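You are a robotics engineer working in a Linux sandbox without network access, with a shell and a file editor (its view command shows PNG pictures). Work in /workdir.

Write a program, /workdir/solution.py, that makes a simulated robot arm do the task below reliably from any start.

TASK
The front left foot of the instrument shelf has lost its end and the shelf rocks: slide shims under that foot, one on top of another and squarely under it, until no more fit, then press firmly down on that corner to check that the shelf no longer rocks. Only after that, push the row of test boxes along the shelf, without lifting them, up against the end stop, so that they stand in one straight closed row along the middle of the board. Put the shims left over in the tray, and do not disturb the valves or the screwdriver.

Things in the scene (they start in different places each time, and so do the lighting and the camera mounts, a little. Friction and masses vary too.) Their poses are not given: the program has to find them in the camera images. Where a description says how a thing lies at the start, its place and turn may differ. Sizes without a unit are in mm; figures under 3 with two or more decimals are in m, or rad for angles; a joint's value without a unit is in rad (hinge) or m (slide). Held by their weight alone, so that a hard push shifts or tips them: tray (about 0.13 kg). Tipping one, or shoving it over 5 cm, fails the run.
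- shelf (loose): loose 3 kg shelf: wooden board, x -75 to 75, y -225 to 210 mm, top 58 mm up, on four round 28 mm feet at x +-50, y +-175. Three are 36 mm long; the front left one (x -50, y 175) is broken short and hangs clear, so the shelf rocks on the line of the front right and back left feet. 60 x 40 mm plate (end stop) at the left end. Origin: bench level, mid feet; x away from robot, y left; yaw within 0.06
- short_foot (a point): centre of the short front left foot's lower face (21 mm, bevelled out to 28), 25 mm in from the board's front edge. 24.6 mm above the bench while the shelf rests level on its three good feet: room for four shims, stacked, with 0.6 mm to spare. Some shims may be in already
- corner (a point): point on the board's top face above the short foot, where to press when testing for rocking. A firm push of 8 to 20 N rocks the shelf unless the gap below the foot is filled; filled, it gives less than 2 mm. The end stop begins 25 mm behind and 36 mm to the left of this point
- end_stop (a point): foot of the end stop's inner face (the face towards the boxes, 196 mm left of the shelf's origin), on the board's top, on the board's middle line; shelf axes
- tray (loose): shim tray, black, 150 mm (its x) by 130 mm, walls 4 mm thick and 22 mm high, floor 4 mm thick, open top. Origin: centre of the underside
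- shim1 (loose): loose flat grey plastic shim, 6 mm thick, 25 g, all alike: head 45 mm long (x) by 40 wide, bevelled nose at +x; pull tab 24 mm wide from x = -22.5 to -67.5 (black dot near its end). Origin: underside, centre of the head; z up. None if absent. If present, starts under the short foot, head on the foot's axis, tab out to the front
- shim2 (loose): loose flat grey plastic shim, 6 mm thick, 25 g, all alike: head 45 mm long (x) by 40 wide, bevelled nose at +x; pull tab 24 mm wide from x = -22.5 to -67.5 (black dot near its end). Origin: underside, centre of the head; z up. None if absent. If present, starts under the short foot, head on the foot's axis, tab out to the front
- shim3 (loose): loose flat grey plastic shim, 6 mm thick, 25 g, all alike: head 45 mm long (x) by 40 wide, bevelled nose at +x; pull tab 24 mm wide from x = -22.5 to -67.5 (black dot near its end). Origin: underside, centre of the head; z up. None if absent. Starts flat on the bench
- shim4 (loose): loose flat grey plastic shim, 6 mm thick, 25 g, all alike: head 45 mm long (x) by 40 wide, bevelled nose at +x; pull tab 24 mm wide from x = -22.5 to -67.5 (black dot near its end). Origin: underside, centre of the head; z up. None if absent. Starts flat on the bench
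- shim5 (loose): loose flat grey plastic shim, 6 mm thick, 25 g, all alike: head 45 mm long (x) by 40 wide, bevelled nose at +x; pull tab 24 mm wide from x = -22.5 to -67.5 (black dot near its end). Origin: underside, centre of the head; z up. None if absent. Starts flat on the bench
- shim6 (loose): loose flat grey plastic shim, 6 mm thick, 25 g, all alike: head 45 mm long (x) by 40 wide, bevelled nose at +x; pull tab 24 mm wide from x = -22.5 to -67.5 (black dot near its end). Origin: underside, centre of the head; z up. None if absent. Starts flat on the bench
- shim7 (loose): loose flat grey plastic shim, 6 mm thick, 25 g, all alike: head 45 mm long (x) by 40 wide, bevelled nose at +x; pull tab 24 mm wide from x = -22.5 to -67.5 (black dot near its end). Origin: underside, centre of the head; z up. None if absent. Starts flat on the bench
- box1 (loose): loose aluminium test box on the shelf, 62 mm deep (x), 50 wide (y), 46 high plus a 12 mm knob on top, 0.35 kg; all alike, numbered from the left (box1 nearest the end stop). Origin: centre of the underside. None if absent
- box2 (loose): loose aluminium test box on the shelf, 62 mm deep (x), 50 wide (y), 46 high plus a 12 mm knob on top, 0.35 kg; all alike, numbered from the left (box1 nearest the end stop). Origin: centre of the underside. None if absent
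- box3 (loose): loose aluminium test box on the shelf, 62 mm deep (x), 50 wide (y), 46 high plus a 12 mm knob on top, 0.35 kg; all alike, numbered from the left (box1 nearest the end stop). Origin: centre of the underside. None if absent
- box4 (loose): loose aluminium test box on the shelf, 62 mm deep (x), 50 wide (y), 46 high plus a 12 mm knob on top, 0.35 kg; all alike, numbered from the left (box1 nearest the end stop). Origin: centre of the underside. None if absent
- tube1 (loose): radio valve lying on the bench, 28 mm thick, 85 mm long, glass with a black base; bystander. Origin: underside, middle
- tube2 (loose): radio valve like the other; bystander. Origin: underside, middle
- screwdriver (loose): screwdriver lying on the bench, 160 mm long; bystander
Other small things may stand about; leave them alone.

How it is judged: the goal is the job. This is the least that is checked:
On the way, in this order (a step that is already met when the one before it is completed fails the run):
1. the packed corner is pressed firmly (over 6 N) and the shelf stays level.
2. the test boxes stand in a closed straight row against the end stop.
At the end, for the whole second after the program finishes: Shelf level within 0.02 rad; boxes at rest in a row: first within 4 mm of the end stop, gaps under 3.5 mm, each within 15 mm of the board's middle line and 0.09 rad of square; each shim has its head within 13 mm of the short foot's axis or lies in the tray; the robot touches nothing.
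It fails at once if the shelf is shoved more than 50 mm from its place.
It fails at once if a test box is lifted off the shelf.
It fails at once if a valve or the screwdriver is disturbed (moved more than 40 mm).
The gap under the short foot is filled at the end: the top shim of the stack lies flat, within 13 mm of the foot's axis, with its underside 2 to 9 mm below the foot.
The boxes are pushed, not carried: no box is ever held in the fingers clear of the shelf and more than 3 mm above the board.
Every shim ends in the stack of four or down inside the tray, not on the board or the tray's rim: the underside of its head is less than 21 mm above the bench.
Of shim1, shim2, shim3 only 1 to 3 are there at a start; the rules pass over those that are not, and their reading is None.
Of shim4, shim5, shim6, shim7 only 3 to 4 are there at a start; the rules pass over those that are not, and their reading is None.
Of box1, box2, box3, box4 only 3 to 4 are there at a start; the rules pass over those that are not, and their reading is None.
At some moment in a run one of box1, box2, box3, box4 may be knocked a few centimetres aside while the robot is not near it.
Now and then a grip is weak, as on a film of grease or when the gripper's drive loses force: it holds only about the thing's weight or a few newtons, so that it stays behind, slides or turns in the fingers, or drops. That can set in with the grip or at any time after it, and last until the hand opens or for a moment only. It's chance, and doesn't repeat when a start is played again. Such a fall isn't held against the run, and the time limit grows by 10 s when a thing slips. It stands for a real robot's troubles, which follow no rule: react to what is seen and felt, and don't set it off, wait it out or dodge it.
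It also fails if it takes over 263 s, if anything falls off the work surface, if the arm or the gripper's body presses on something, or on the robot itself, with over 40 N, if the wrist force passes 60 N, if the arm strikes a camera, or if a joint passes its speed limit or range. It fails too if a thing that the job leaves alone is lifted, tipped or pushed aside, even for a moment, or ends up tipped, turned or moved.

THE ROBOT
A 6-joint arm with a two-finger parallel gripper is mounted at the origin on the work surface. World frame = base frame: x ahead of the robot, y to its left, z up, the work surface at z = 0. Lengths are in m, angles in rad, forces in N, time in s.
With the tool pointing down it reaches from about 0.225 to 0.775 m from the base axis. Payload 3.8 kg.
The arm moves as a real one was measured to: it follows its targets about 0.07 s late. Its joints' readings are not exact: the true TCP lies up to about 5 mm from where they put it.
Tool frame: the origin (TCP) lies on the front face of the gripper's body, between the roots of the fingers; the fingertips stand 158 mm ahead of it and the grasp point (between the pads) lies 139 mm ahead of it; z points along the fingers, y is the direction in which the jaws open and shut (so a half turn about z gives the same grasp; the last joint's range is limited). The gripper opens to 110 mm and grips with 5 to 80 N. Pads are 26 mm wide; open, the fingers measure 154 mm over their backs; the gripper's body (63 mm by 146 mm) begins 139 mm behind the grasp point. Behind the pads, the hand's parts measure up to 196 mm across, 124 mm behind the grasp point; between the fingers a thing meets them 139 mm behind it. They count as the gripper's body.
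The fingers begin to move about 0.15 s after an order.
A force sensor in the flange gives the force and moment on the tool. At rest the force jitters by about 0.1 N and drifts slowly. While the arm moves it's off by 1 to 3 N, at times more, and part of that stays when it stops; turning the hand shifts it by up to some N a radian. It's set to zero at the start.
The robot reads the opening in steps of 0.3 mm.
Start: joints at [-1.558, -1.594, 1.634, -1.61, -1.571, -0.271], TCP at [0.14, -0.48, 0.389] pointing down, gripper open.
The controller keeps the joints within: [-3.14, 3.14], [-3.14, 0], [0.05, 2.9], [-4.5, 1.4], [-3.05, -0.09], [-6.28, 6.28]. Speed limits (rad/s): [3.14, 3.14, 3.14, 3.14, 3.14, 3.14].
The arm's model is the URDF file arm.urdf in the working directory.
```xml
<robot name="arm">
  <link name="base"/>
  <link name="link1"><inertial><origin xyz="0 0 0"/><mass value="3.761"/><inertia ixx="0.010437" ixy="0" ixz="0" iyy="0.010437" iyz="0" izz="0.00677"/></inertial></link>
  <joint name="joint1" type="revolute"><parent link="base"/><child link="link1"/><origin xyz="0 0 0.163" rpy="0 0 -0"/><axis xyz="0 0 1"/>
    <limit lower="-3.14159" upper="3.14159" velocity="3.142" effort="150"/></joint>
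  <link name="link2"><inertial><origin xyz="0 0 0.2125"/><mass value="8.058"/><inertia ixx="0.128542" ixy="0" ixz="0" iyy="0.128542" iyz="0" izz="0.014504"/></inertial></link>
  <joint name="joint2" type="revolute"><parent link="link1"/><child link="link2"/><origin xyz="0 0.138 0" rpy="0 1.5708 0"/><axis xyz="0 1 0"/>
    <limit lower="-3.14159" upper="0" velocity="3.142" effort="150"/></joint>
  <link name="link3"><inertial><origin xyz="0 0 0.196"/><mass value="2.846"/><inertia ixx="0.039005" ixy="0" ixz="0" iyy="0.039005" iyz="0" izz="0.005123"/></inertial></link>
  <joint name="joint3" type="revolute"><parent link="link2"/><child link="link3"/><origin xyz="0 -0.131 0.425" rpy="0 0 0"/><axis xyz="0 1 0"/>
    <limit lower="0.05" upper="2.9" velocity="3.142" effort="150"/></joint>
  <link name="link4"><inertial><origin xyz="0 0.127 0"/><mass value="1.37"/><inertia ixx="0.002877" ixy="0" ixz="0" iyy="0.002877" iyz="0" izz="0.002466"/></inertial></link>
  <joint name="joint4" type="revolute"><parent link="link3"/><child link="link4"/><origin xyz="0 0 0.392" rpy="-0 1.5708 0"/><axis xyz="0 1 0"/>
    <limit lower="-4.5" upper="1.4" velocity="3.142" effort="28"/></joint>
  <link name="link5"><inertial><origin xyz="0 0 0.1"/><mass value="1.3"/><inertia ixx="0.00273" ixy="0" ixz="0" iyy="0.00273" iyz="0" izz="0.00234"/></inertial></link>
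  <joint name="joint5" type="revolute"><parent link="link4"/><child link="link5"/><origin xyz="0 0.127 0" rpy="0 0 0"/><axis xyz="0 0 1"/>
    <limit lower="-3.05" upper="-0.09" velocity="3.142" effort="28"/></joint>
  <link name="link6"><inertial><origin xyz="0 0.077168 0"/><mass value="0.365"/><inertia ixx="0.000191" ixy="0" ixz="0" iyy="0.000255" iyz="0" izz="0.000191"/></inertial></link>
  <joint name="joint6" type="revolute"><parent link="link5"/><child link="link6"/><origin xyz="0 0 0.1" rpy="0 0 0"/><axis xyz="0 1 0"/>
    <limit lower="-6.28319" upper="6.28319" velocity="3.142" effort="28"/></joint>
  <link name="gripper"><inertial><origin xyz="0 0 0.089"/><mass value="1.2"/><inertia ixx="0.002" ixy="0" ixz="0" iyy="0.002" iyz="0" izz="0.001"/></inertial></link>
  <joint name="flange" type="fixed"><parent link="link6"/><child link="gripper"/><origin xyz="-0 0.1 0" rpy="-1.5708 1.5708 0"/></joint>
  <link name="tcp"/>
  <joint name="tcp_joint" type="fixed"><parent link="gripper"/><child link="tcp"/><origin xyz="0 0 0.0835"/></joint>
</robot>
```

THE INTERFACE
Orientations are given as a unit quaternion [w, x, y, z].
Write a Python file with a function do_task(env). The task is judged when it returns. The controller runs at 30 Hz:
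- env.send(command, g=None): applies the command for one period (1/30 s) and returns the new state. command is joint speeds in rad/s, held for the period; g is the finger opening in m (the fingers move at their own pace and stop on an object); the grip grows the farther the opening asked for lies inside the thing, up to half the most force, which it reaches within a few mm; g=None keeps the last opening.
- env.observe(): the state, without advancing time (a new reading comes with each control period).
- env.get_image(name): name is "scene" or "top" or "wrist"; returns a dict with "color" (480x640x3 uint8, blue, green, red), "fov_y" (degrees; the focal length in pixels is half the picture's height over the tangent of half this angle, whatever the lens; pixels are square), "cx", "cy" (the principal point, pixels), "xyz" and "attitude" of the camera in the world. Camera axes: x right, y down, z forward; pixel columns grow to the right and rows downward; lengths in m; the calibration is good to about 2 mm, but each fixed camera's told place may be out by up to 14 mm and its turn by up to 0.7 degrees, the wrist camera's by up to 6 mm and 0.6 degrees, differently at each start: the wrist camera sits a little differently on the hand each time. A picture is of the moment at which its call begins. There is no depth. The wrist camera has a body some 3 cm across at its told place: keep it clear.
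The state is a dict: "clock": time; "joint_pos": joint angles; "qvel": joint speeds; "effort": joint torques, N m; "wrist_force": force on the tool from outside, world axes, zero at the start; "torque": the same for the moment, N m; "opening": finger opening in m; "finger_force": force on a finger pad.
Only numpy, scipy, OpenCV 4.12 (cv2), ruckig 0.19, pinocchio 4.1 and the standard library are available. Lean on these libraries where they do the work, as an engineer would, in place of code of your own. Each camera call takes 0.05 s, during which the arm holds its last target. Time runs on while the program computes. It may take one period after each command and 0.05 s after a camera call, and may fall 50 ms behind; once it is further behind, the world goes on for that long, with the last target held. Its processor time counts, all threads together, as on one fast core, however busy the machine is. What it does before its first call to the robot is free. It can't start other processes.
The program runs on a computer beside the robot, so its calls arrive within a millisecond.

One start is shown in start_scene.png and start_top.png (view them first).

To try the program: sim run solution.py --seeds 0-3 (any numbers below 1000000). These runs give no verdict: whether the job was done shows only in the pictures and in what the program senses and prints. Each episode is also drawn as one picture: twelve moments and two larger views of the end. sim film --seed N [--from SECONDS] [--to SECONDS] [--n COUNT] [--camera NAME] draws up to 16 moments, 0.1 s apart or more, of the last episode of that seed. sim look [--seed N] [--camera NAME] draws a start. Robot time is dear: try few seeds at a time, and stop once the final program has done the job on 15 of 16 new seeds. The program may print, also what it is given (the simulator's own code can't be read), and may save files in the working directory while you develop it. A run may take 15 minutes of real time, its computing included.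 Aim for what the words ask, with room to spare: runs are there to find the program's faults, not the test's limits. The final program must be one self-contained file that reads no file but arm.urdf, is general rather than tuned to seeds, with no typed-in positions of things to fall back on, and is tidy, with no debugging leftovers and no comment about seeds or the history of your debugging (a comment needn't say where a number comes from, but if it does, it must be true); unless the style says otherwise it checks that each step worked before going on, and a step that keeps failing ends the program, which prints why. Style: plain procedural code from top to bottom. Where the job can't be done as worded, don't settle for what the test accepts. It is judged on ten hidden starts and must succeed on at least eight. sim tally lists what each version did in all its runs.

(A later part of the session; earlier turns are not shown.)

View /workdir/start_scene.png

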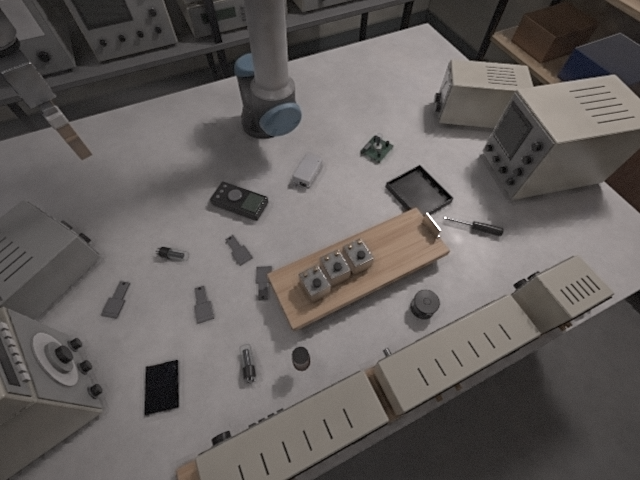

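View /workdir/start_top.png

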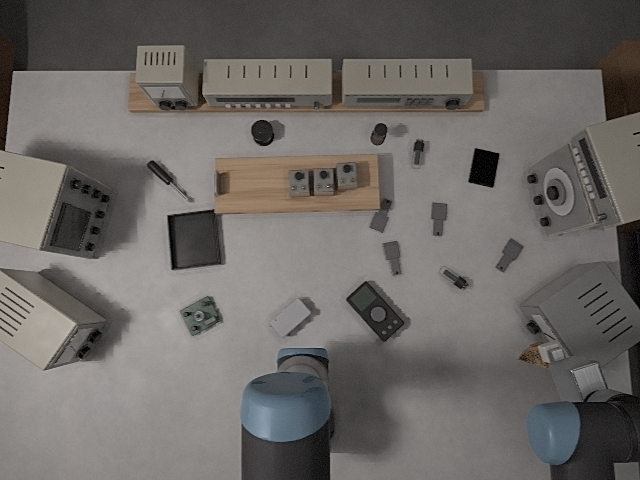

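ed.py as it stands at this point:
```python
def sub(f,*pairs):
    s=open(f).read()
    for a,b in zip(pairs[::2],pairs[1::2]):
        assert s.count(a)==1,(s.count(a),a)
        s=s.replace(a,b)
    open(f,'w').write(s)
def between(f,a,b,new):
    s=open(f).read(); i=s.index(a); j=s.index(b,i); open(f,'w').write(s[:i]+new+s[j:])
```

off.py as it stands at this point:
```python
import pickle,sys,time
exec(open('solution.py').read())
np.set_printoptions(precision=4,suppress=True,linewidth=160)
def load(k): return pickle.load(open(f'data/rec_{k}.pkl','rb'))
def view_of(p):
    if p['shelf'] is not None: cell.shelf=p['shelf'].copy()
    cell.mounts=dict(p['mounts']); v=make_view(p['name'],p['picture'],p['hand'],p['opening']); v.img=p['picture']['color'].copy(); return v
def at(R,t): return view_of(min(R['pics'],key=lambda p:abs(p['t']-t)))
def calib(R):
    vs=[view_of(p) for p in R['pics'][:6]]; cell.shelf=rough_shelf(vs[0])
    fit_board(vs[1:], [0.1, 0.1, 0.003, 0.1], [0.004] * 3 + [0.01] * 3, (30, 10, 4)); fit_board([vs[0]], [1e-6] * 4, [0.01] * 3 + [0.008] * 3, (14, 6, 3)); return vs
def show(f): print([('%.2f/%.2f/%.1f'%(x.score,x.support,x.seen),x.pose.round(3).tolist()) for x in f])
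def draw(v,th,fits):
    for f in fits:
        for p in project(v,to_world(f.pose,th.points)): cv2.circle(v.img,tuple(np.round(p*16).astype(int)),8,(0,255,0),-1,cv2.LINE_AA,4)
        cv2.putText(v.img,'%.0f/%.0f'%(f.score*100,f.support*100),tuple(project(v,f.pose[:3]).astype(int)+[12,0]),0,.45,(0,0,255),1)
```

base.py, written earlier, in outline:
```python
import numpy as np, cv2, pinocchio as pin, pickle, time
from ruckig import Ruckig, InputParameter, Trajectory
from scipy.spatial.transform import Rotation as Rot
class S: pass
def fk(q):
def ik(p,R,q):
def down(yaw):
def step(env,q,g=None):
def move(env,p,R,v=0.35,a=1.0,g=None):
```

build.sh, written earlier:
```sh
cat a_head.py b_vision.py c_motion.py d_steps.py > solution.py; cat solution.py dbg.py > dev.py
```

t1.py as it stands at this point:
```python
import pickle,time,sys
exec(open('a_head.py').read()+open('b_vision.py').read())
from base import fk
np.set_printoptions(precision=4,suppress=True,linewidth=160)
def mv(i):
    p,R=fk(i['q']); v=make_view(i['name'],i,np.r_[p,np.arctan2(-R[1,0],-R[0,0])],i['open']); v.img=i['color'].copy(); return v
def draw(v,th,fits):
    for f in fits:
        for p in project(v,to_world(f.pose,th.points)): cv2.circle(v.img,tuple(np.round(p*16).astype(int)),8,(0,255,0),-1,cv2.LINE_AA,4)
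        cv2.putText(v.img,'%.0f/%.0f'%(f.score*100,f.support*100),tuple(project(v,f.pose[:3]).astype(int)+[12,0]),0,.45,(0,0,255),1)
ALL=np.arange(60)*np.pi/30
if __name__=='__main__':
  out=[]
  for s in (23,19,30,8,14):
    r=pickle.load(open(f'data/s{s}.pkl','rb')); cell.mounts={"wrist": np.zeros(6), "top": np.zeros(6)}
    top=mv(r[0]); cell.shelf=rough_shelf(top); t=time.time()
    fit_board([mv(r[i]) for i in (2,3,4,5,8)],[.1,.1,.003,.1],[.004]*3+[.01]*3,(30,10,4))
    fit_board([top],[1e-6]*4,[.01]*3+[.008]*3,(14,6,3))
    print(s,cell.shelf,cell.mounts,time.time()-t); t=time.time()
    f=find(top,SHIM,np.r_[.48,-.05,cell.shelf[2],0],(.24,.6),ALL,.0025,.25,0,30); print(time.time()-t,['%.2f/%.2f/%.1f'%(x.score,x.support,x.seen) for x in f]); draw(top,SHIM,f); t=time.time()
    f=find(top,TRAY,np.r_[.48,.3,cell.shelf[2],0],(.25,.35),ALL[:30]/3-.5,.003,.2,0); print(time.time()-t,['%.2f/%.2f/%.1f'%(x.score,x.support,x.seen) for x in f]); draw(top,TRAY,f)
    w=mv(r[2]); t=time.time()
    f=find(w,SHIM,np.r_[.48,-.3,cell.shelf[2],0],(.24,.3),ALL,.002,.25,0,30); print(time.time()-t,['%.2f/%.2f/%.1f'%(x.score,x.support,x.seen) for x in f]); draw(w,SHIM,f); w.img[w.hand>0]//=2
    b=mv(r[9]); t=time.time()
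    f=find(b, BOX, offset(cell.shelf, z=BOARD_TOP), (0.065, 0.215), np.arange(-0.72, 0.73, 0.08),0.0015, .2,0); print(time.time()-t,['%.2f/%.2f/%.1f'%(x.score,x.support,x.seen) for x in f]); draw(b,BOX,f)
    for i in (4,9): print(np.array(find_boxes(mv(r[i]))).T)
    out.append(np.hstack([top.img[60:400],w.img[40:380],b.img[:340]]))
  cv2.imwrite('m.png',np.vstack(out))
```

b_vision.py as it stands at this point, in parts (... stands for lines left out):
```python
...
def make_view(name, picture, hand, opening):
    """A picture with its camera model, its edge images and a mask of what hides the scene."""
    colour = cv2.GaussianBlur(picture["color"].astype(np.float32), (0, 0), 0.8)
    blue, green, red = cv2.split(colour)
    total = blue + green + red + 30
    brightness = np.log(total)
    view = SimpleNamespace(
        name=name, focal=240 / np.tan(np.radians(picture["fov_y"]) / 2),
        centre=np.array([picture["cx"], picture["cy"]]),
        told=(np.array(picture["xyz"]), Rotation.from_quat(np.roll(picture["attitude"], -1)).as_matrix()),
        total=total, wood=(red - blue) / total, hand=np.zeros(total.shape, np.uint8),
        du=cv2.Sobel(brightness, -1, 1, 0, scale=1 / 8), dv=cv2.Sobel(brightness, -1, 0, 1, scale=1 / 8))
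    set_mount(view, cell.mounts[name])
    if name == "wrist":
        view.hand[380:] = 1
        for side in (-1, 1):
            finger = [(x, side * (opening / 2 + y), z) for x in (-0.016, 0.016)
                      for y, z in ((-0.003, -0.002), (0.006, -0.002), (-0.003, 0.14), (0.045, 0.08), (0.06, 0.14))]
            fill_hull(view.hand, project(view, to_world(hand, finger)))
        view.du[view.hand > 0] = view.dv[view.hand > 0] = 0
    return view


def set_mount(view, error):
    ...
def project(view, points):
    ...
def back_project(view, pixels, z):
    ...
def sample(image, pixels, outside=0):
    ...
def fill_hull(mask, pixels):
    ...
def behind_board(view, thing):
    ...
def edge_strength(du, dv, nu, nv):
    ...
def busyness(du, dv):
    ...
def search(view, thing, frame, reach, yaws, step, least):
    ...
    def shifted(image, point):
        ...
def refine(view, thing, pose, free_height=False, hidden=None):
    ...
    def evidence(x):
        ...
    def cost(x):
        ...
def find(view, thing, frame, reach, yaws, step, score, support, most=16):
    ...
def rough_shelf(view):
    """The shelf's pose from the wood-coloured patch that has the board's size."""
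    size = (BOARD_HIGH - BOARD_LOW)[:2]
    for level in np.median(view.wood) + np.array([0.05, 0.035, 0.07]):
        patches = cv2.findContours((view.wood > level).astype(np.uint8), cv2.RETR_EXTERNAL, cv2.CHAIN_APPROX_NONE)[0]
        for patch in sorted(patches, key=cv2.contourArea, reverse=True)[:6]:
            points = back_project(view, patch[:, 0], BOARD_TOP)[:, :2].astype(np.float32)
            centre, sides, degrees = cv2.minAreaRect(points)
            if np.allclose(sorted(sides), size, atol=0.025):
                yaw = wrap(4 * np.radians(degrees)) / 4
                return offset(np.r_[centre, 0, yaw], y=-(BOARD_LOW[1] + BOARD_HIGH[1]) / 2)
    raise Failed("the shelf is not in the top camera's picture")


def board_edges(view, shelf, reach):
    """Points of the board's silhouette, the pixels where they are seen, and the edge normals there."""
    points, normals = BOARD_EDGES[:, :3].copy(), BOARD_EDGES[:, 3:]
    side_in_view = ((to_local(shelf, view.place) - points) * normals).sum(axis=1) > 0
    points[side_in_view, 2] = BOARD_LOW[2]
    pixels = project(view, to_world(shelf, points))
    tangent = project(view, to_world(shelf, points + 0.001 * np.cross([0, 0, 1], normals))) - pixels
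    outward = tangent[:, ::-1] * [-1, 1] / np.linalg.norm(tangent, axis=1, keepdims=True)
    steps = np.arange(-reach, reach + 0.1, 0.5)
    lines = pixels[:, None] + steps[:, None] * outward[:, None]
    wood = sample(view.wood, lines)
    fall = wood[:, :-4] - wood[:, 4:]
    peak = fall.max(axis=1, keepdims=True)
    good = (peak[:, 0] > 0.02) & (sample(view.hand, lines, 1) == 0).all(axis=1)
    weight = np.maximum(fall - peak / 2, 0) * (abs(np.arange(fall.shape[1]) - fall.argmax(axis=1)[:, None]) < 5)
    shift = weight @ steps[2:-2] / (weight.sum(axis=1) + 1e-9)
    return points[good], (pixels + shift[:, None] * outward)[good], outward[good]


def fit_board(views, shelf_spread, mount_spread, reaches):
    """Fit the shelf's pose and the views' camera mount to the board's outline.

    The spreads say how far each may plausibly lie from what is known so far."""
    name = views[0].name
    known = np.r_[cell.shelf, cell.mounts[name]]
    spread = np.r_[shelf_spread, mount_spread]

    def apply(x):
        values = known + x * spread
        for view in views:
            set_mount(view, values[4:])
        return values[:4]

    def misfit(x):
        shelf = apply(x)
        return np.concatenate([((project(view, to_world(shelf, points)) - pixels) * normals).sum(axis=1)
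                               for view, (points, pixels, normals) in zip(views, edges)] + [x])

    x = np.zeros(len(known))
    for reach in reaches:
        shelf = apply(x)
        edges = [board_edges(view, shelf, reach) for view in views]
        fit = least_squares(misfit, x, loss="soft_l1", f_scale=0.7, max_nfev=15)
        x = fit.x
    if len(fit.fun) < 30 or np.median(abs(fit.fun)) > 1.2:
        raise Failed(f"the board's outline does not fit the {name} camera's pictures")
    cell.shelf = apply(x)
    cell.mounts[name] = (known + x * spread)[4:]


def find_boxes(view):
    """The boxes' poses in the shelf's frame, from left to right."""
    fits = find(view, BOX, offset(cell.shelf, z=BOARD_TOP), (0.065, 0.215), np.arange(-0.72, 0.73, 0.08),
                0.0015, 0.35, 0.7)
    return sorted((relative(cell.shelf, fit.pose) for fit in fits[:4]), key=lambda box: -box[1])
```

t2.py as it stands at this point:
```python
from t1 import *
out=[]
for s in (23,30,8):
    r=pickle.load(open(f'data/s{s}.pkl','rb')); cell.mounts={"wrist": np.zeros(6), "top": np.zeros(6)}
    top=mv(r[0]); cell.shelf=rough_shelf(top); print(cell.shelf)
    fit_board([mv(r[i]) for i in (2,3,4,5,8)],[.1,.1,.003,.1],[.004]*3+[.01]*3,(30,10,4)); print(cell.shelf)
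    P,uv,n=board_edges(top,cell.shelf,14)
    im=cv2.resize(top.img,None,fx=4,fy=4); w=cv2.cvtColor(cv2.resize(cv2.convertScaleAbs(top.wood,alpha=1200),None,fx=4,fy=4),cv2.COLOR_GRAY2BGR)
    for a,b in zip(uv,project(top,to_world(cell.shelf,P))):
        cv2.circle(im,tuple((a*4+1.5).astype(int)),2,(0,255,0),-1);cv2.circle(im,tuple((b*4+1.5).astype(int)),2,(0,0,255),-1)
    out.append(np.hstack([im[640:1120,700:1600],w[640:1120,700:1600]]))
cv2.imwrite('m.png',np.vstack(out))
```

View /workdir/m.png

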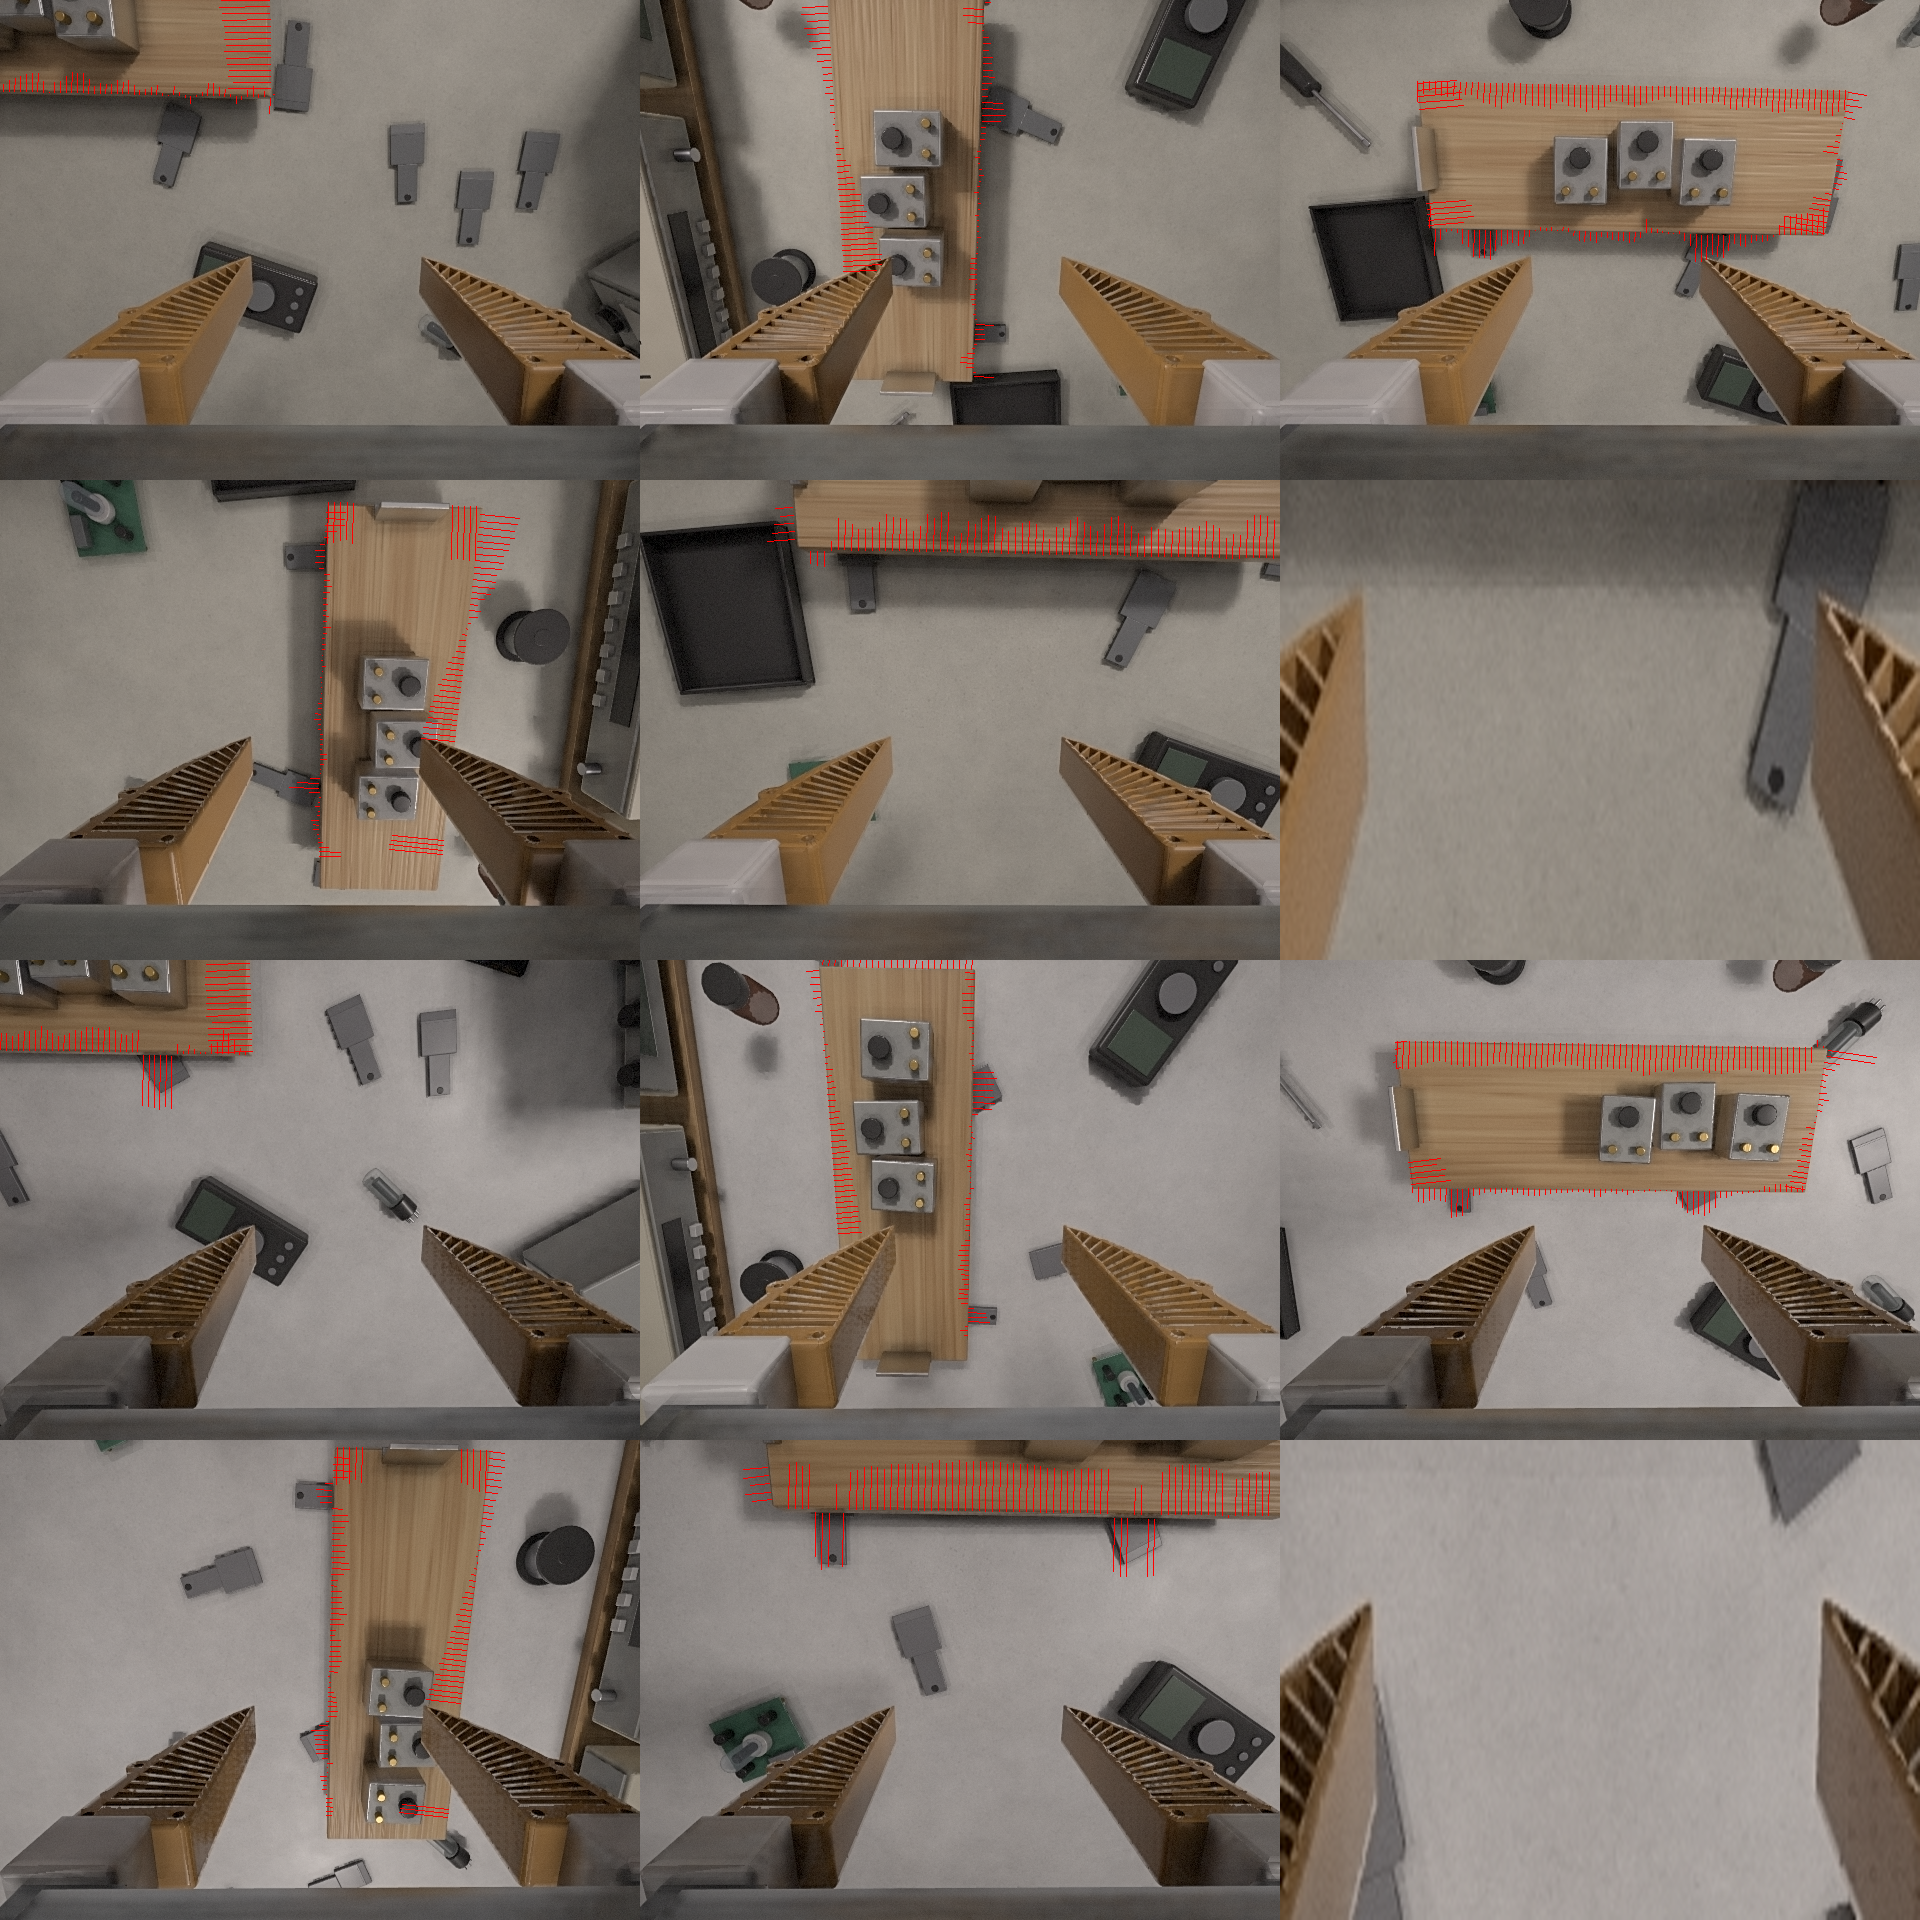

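```bash
cd /workdir; python3 - <<'EOF'
from ed import *
between('b_vision.py','def board_edges','def find_boxes','''def board_edges(view, shelf, reach):
    """Points on the edge of the board's top, the pixels where they are seen, and the edge normals there.

    Edges whose side face shows are left out, because the side's colour blurs into the top's."""
    beyond = ((to_local(shelf, view.place) - BOARD_EDGES[:, :3]) * BOARD_EDGES[:, 3:]).sum(axis=1)
    side_pixels = beyond * (BOARD_TOP - BOARD_LOW[2]) * view.focal / view.place[2] ** 2
    points, normals = np.hsplit(BOARD_EDGES[side_pixels < 1.2], 2)
    pixels = project(view, to_world(shelf, points))
    tangent = project(view, to_world(shelf, points + 0.001 * np.cross([0, 0, 1], normals))) - pixels
    outward = tangent[:, ::-1] * [-1, 1] / np.linalg.norm(tangent, axis=1, keepdims=True)
    steps = np.arange(-reach, reach + 0.1, 0.5)
    lines = pixels[:, None] + steps[:, None] * outward[:, None]
    wood = sample(view.wood, lines)
    fall = wood[:, :-4] - wood[:, 4:]
    peak = fall.max(axis=1, keepdims=True)
    good = (peak[:, 0] > 0.012) & (sample(view.hand, lines, 1) == 0).all(axis=1)
    weight = np.maximum(fall - peak / 2, 0) * (abs(np.arange(fall.shape[1]) - fall.argmax(axis=1)[:, None]) < 6)
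    shift = weight @ steps[2:-2] / (weight.sum(axis=1) + 1e-9)
    return points[good], (pixels + shift[:, None] * outward)[good], outward[good]


def fit_board(views, shelf_spread, mount_spread, reaches):
    """Fit the shelf's pose and the views' camera mount to the board's outline.

    The spreads say how far each may plausibly lie from what is known so far."""
    name = views[0].name
    known = np.r_[cell.shelf, cell.mounts[name]]
    spread = np.r_[shelf_spread, mount_spread]

    def apply(x):
        values = known + x * spread
        for view in views:
            set_mount(view, values[4:])
        return values[:4]

    def misfit(x):
        shelf = apply(x)
        return np.concatenate([((project(view, to_world(shelf, points)) - pixels) * normals).sum(axis=1)
                               for view, (points, pixels, normals) in zip(views, edges)])

    x = np.zeros(len(known))
    for reach in reaches:
        edges = [board_edges(view, apply(x), reach) for view in views]
        soft = reach / 8
        x = least_squares(lambda x: np.r_[0.6 * soft * np.arcsinh(misfit(x) / soft), x], x, max_nfev=15).x
    errors = abs(misfit(x))
    if len(errors) < 25 or np.median(errors) > 1.2:
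        raise Failed(f"the board's outline does not fit the {name} camera's pictures")
    cell.shelf = apply(x)
    cell.mounts[name] = (known + x * spread)[4:]


''')
sub('b_vision.py','''    brightness = np.log(total)
''','''    brightness = np.log(total)
    tint = np.median(((red - blue) / total)[::8, ::8][:40] if name == "top" else 0)
''' if False else '''    brightness = np.log(total)
    tint = np.percentile(((red - blue) / total)[::8, ::8], 30)
''','wood=(red - blue) / total, hand=','wood=(red - blue - tint * total) / np.median(total[::8, ::8]),\n        hand=',
'np.median(view.wood) + np.array([0.05, 0.035, 0.07])','(0.05, 0.035, 0.07, 0.025)','view.hand[380:]','view.hand[350:]')
EOF
sh build.sh; cat > t6.py <<'EOF'
from off import *
from base import fk
def tips(v,hand,op):
    out=[]
    for s in (1,-1):
        p=project(v,to_world(hand,[.013,s*op/2,0])); 
        c=v.img.astype(np.float32); u0,v0=np.round(p).astype(int)
        crop=cv2.resize(v.img[v0-12:v0+13,u0-12:u0+13],None,fx=6,fy=6,interpolation=cv2.INTER_CUBIC)
        cv2.circle(crop,tuple(((p-[u0,v0]+12.5)*6).astype(int)),2,(0,0,255),-1); out.append(crop)
    return np.vstack(out)
W=([.1,.1,.003,.1],[.003]*3+[.005,.005,.015],(30,10,4)); ims=[]
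for s in (23,19,30,8,14):
    r=pickle.load(open(f'data/s{s}.pkl','rb')); cell.mounts={"wrist": np.zeros(6), "top": np.zeros(6)}
    vs=[]
    for i in r:
        if i['name']=='scene': vs.append(None); continue
        p,R=fk(i['q']); h=np.r_[p,np.arctan2(-R[1,0],-R[0,0])]; v=make_view(i['name'],i,h,i['open']); v.img=i['color']; v.h=h; vs.append(v)
    cell.shelf=rough_shelf(vs[0]); fit_board([vs[i] for i in (3,9,7,6)],*W); fit_board([vs[0]], [1e-6] * 4, [0.01] * 3 + [0.008] * 3, (14, 6, 3))
    print(s,cell.shelf*1000,cell.mounts['wrist']*1000,cell.mounts['top']*1000); set_mount(vs[2],cell.mounts['wrist']); ims.append(tips(vs[2],vs[2].h,.11))
for k in ('2870_-343','3054_-211','2995_-591','3186_-385'):
    R=load(k); vs=[view_of(p) for p in R['pics'][:6]]; cell.shelf=rough_shelf(vs[0]); fit_board(vs[2:5],*W)
    print(k,cell.shelf*1000,cell.mounts['wrist']*1000); set_mount(vs[1],cell.mounts['wrist']); ims.append(tips(vs[1],R['pics'][1]['hand'],.11))
cv2.imwrite('m.png',np.hstack(ims))
EOF
python3 t6.py
```

View /workdir/m.png

```text
23 [537.9654  57.8949  -0.0437 -40.0605] [ -2.5144   0.1687  -0.0022   4.5512   1.6134 -14.5018] [ -7.3047  -1.1767   5.2618  -1.6002  -5.376  -13.5073]
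19 [538.0751 131.757   -2.2928 -50.8019] [  1.1497   0.6108  -2.2112  -3.6385   4.5875 -13.4933] [ 7.1667  5.7591 -3.5786 -5.3426  3.0681  3.3286]
30 [594.8568   5.2703  -3.6405  14.2081] [-1.3483 -0.5338 -3.8818 -3.3633  6.3551 -6.5833] [-3.8981 -4.6856 -6.8241  3.9504 -3.6351  2.0508]
8 [529.7567  32.6304  -1.7536  41.4899] [ -0.0489   0.4753  -1.6887   2.0457   1.2492 -16.8396] [-6.7785  0.8768  6.5341 -2.5547 -4.5783 -9.2325]
14 [597.3385 -40.4646  -1.9858  46.5777] [-2.6262 -0.4886 -2.1656 -0.4644  4.9639 -7.4874] [ 4.8351  0.1235  0.9165 -0.2483  2.8594  4.4031]
2870_-343 [529.1943  17.4631  -2.3086  51.4197] [ 2.613  -0.3946 -2.4771  2.6274  3.238   1.4086]
3054_-211 [559.1629  31.7919  -3.017  -56.3165] [-1.7629 -2.0822 -3.6225  1.0741 -2.1487 -2.1224]
2995_-591 [595.0452   4.5372  -3.6376  -1.052 ] [-0.5281 -0.3791 -3.8409 -2.7561  3.6522  8.3954]
3186_-385 [600.6482  43.3229  -3.3424 -59.6998] [ 1.2324  4.5747 -2.3115 -5.548   0.0477 -1.6409]
```

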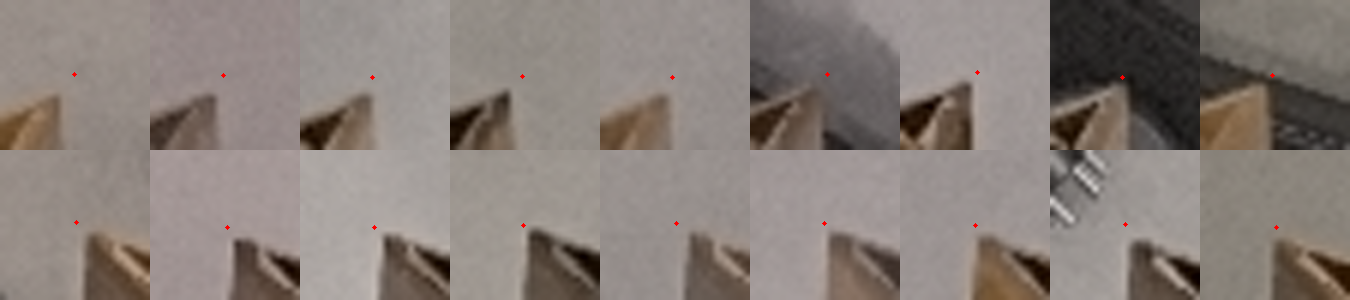

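```bash
cd /workdir; cat > t7.py <<'EOF'
from off import *
import off
W=([.1,.1,.003,.1],[.003]*3+[.005,.005,.015],(30,10,4)); ims=[]
for k,ts in (('2870_-343',[126.2]),('3054_-211',[118,128,135.1]),('2995_-591',[118.6,136.4,154.3,172.3]),('3186_-385',[])):
    R=load(k); vs=[view_of(p) for p in R['pics'][:6]]; cell.shelf=rough_shelf(vs[0]); fit_board(vs[1:6],*W); fit_board([vs[0]], [1e-6] * 4, [0.01] * 3 + [0.008] * 3, (14, 6, 3))
    S=cell.shelf.copy(); M=dict(cell.mounts); print(k,S,M['wrist'])
    top=vs[0]; f=find(top, SHIM, np.r_[0.48, 0, cell.shelf[2], 0], (0.27, 0.62), ANY_YAW, 0.0025, 0.42, 0.7, 30); draw(top,SHIM,f)
    for v in vs[1],vs[5]:
        r=.7*v.place[2]; f=find(v, SHIM, np.r_[v.place[:2],S[2],0], (r,r), ANY_YAW, 0.0022, 0.33, 0.75); draw(v,SHIM,f)
    ims.append(np.hstack([top.img[50:400],vs[1].img[:350],vs[5].img[:350]]))
    for t in ts:
        p=min(R['pics'],key=lambda p:abs(p['t']-t)); p['mounts']=M; p['shelf']=S; v=view_of(p)
        fit_board([v], [0.005, 0.005, 0.002, 0.01], [1e-6] * 6, (12, 4)); b=find_boxes(v); print('  ',(gaps(b)*1000).round(1),(np.array(b)[:,0]*1000).round(1),np.array(b)[:,3].round(3))
cv2.imwrite('m.png',np.vstack(ims))
EOF
python3 t7.py
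```

View /workdir/m.png

```text
2870_-343 [ 0.5293  0.018  -0.0023  0.0591] [ 0.0022 -0.0003 -0.0025  0.0027  0.0046 -0.0061]
   [-0.4  1.   1. ] [-2.4 -2.2 -2.5] [-0.016  0.015  0.01 ]
3054_-211 [ 0.5592  0.0325 -0.003  -0.0419] [-0.0025 -0.002  -0.0036  0.0008  0.0003 -0.0164]
   [-0.5  0.2  0.5  0.5] [-0.   1.2  0.3 -0.2] [0.011 0.007 0.004 0.001]
   [-0.4  0.3  0.7  0.2] [-0.1  1.3  0.3 -0. ] [ 0.018  0.007  0.019 -0.003]
   [-0.5  0.3  0.3  0.6] [-0.   1.3  0.4 -0.2] [0.007 0.001 0.007 0.006]
2995_-591 [ 0.5949  0.0055 -0.0037  0.0128] [-0.0013 -0.0002 -0.0038 -0.0026  0.0061 -0.0052]
   [ 1.  -3.8  2.5] [-3.  -2.9 -2.4] [ 0.03  -0.007 -0.004]
   [ 0.8  0.2 -1.2] [-3.7 -3.1 -2.5] [0.03  0.004 0.007]
   [-1.1  2.3  0.4] [-4.1 -3.5 -2.5] [-0.061  0.018 -0.005]
   [-2.5  0.6  3.5] [-3.4 -3.6 -2.6] [-0.007 -0.061 -0.003]
3186_-385 [ 0.6008  0.0439 -0.0034 -0.0509] [ 0.0008  0.0047 -0.0023 -0.0055  0.0017 -0.0103]
```

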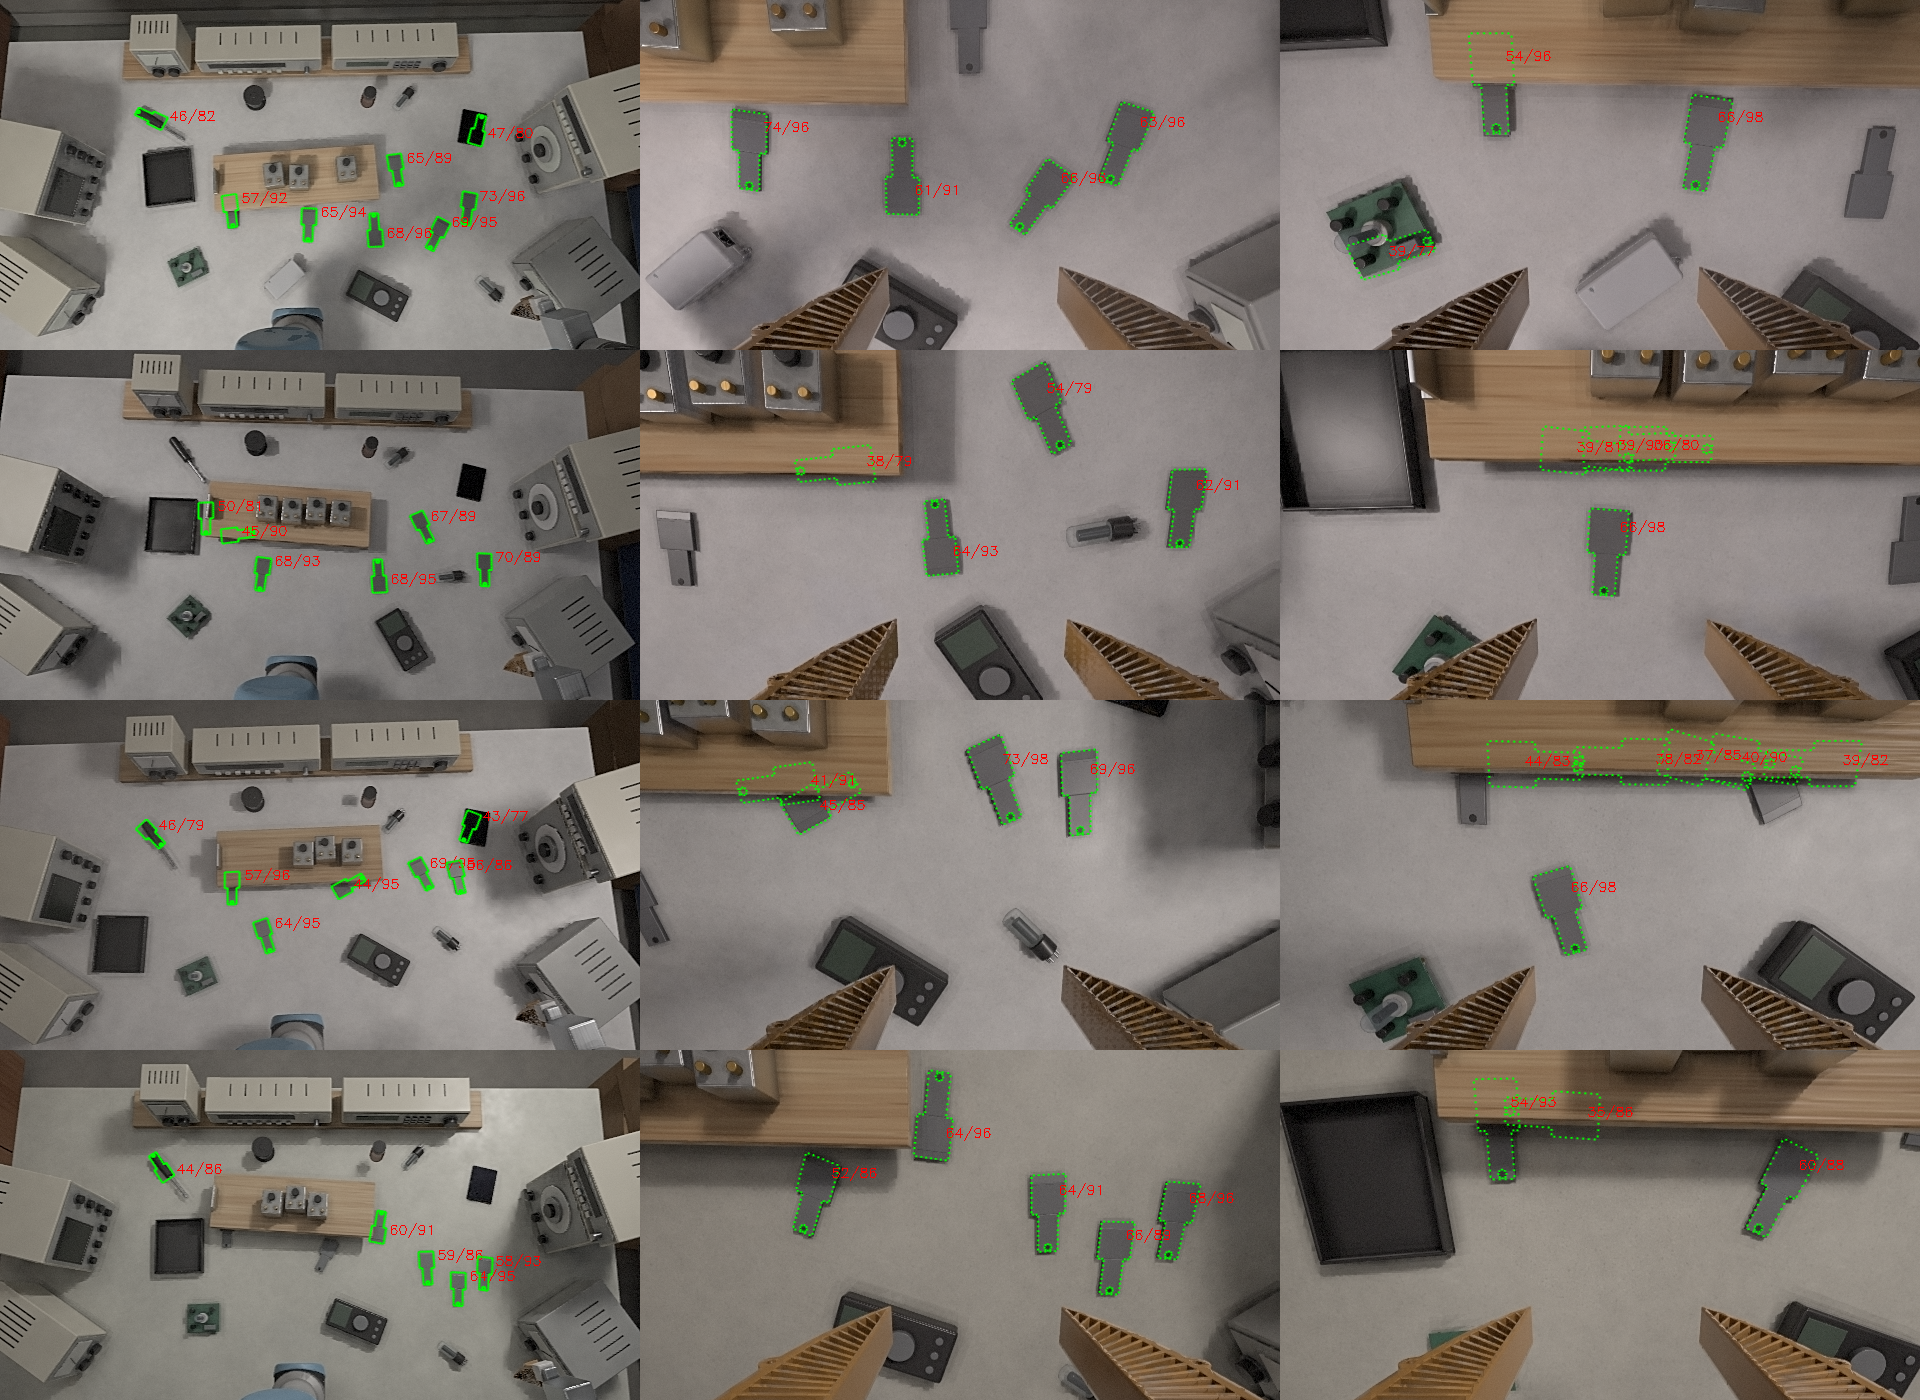

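```bash
cd /workdir; cat > t8.py <<'EOF'
from off import *
W=([.1,.1,.003,.1],[.003]*3+[.005,.005,.015],(30,10,4)); ims=[]
for k,ts in (('2870_-343',[126.2]),('3054_-211',[118,128]),('2995_-591',[118.6,136.4,154.3,172.3])):
    R=load(k); vs=[view_of(p) for p in R['pics'][:6]]; cell.shelf=rough_shelf(vs[0]); fit_board(vs[1:6],*W)
    S=cell.shelf.copy(); M=dict(cell.mounts)
    for t in ts:
        p=min(R['pics'],key=lambda p:abs(p['t']-t)); p['mounts']=M; p['shelf']=S; v=view_of(p)
        fit_board([v], [0.005, 0.005, 0.002, 0.01], [1e-6] * 6, (12, 4)); b=find_boxes(v); print('  ',(gaps(b)*1000).round(1),(np.array(b)[:,0]*1000).round(1),np.array(b)[:,3].round(3))
        im=cv2.resize(v.img[60:220,20:340],None,fx=3,fy=3,interpolation=cv2.INTER_CUBIC)
        for x in b:
            for q in project(v,to_world(offset(cell.shelf,*x),BOX.points)): cv2.circle(im,tuple(((q-[20,60])*3+1).round().astype(int)),1,(0,255,0),-1)
        ims.append(im)
ims=ims[:2]+ims[3:]
cv2.imwrite('m.png',np.vstack([np.hstack(ims[i:i+2]) for i in (0,2,4)]))
EOF
python3 t8.py
```

View /workdir/m.png

```text
   [-0.4  1.   1. ] [-2.4 -2.2 -2.5] [-0.016  0.015  0.01 ]
   [-0.5  0.2  0.5  0.5] [-0.   1.2  0.3 -0.2] [0.011 0.007 0.004 0.001]
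   [-0.4  0.3  0.7  0.2] [-0.1  1.3  0.3 -0. ] [ 0.018  0.007  0.019 -0.003]
   [ 1.  -3.8  2.5] [-3.  -2.9 -2.4] [ 0.03  -0.007 -0.004]
   [ 0.8  0.2 -1.2] [-3.7 -3.1 -2.5] [0.03  0.004 0.007]
   [-1.1  2.3  0.4] [-4.1 -3.5 -2.5] [-0.061  0.018 -0.005]
   [-2.5  0.6  3.5] [-3.4 -3.6 -2.6] [-0.007 -0.061 -0.003]
```

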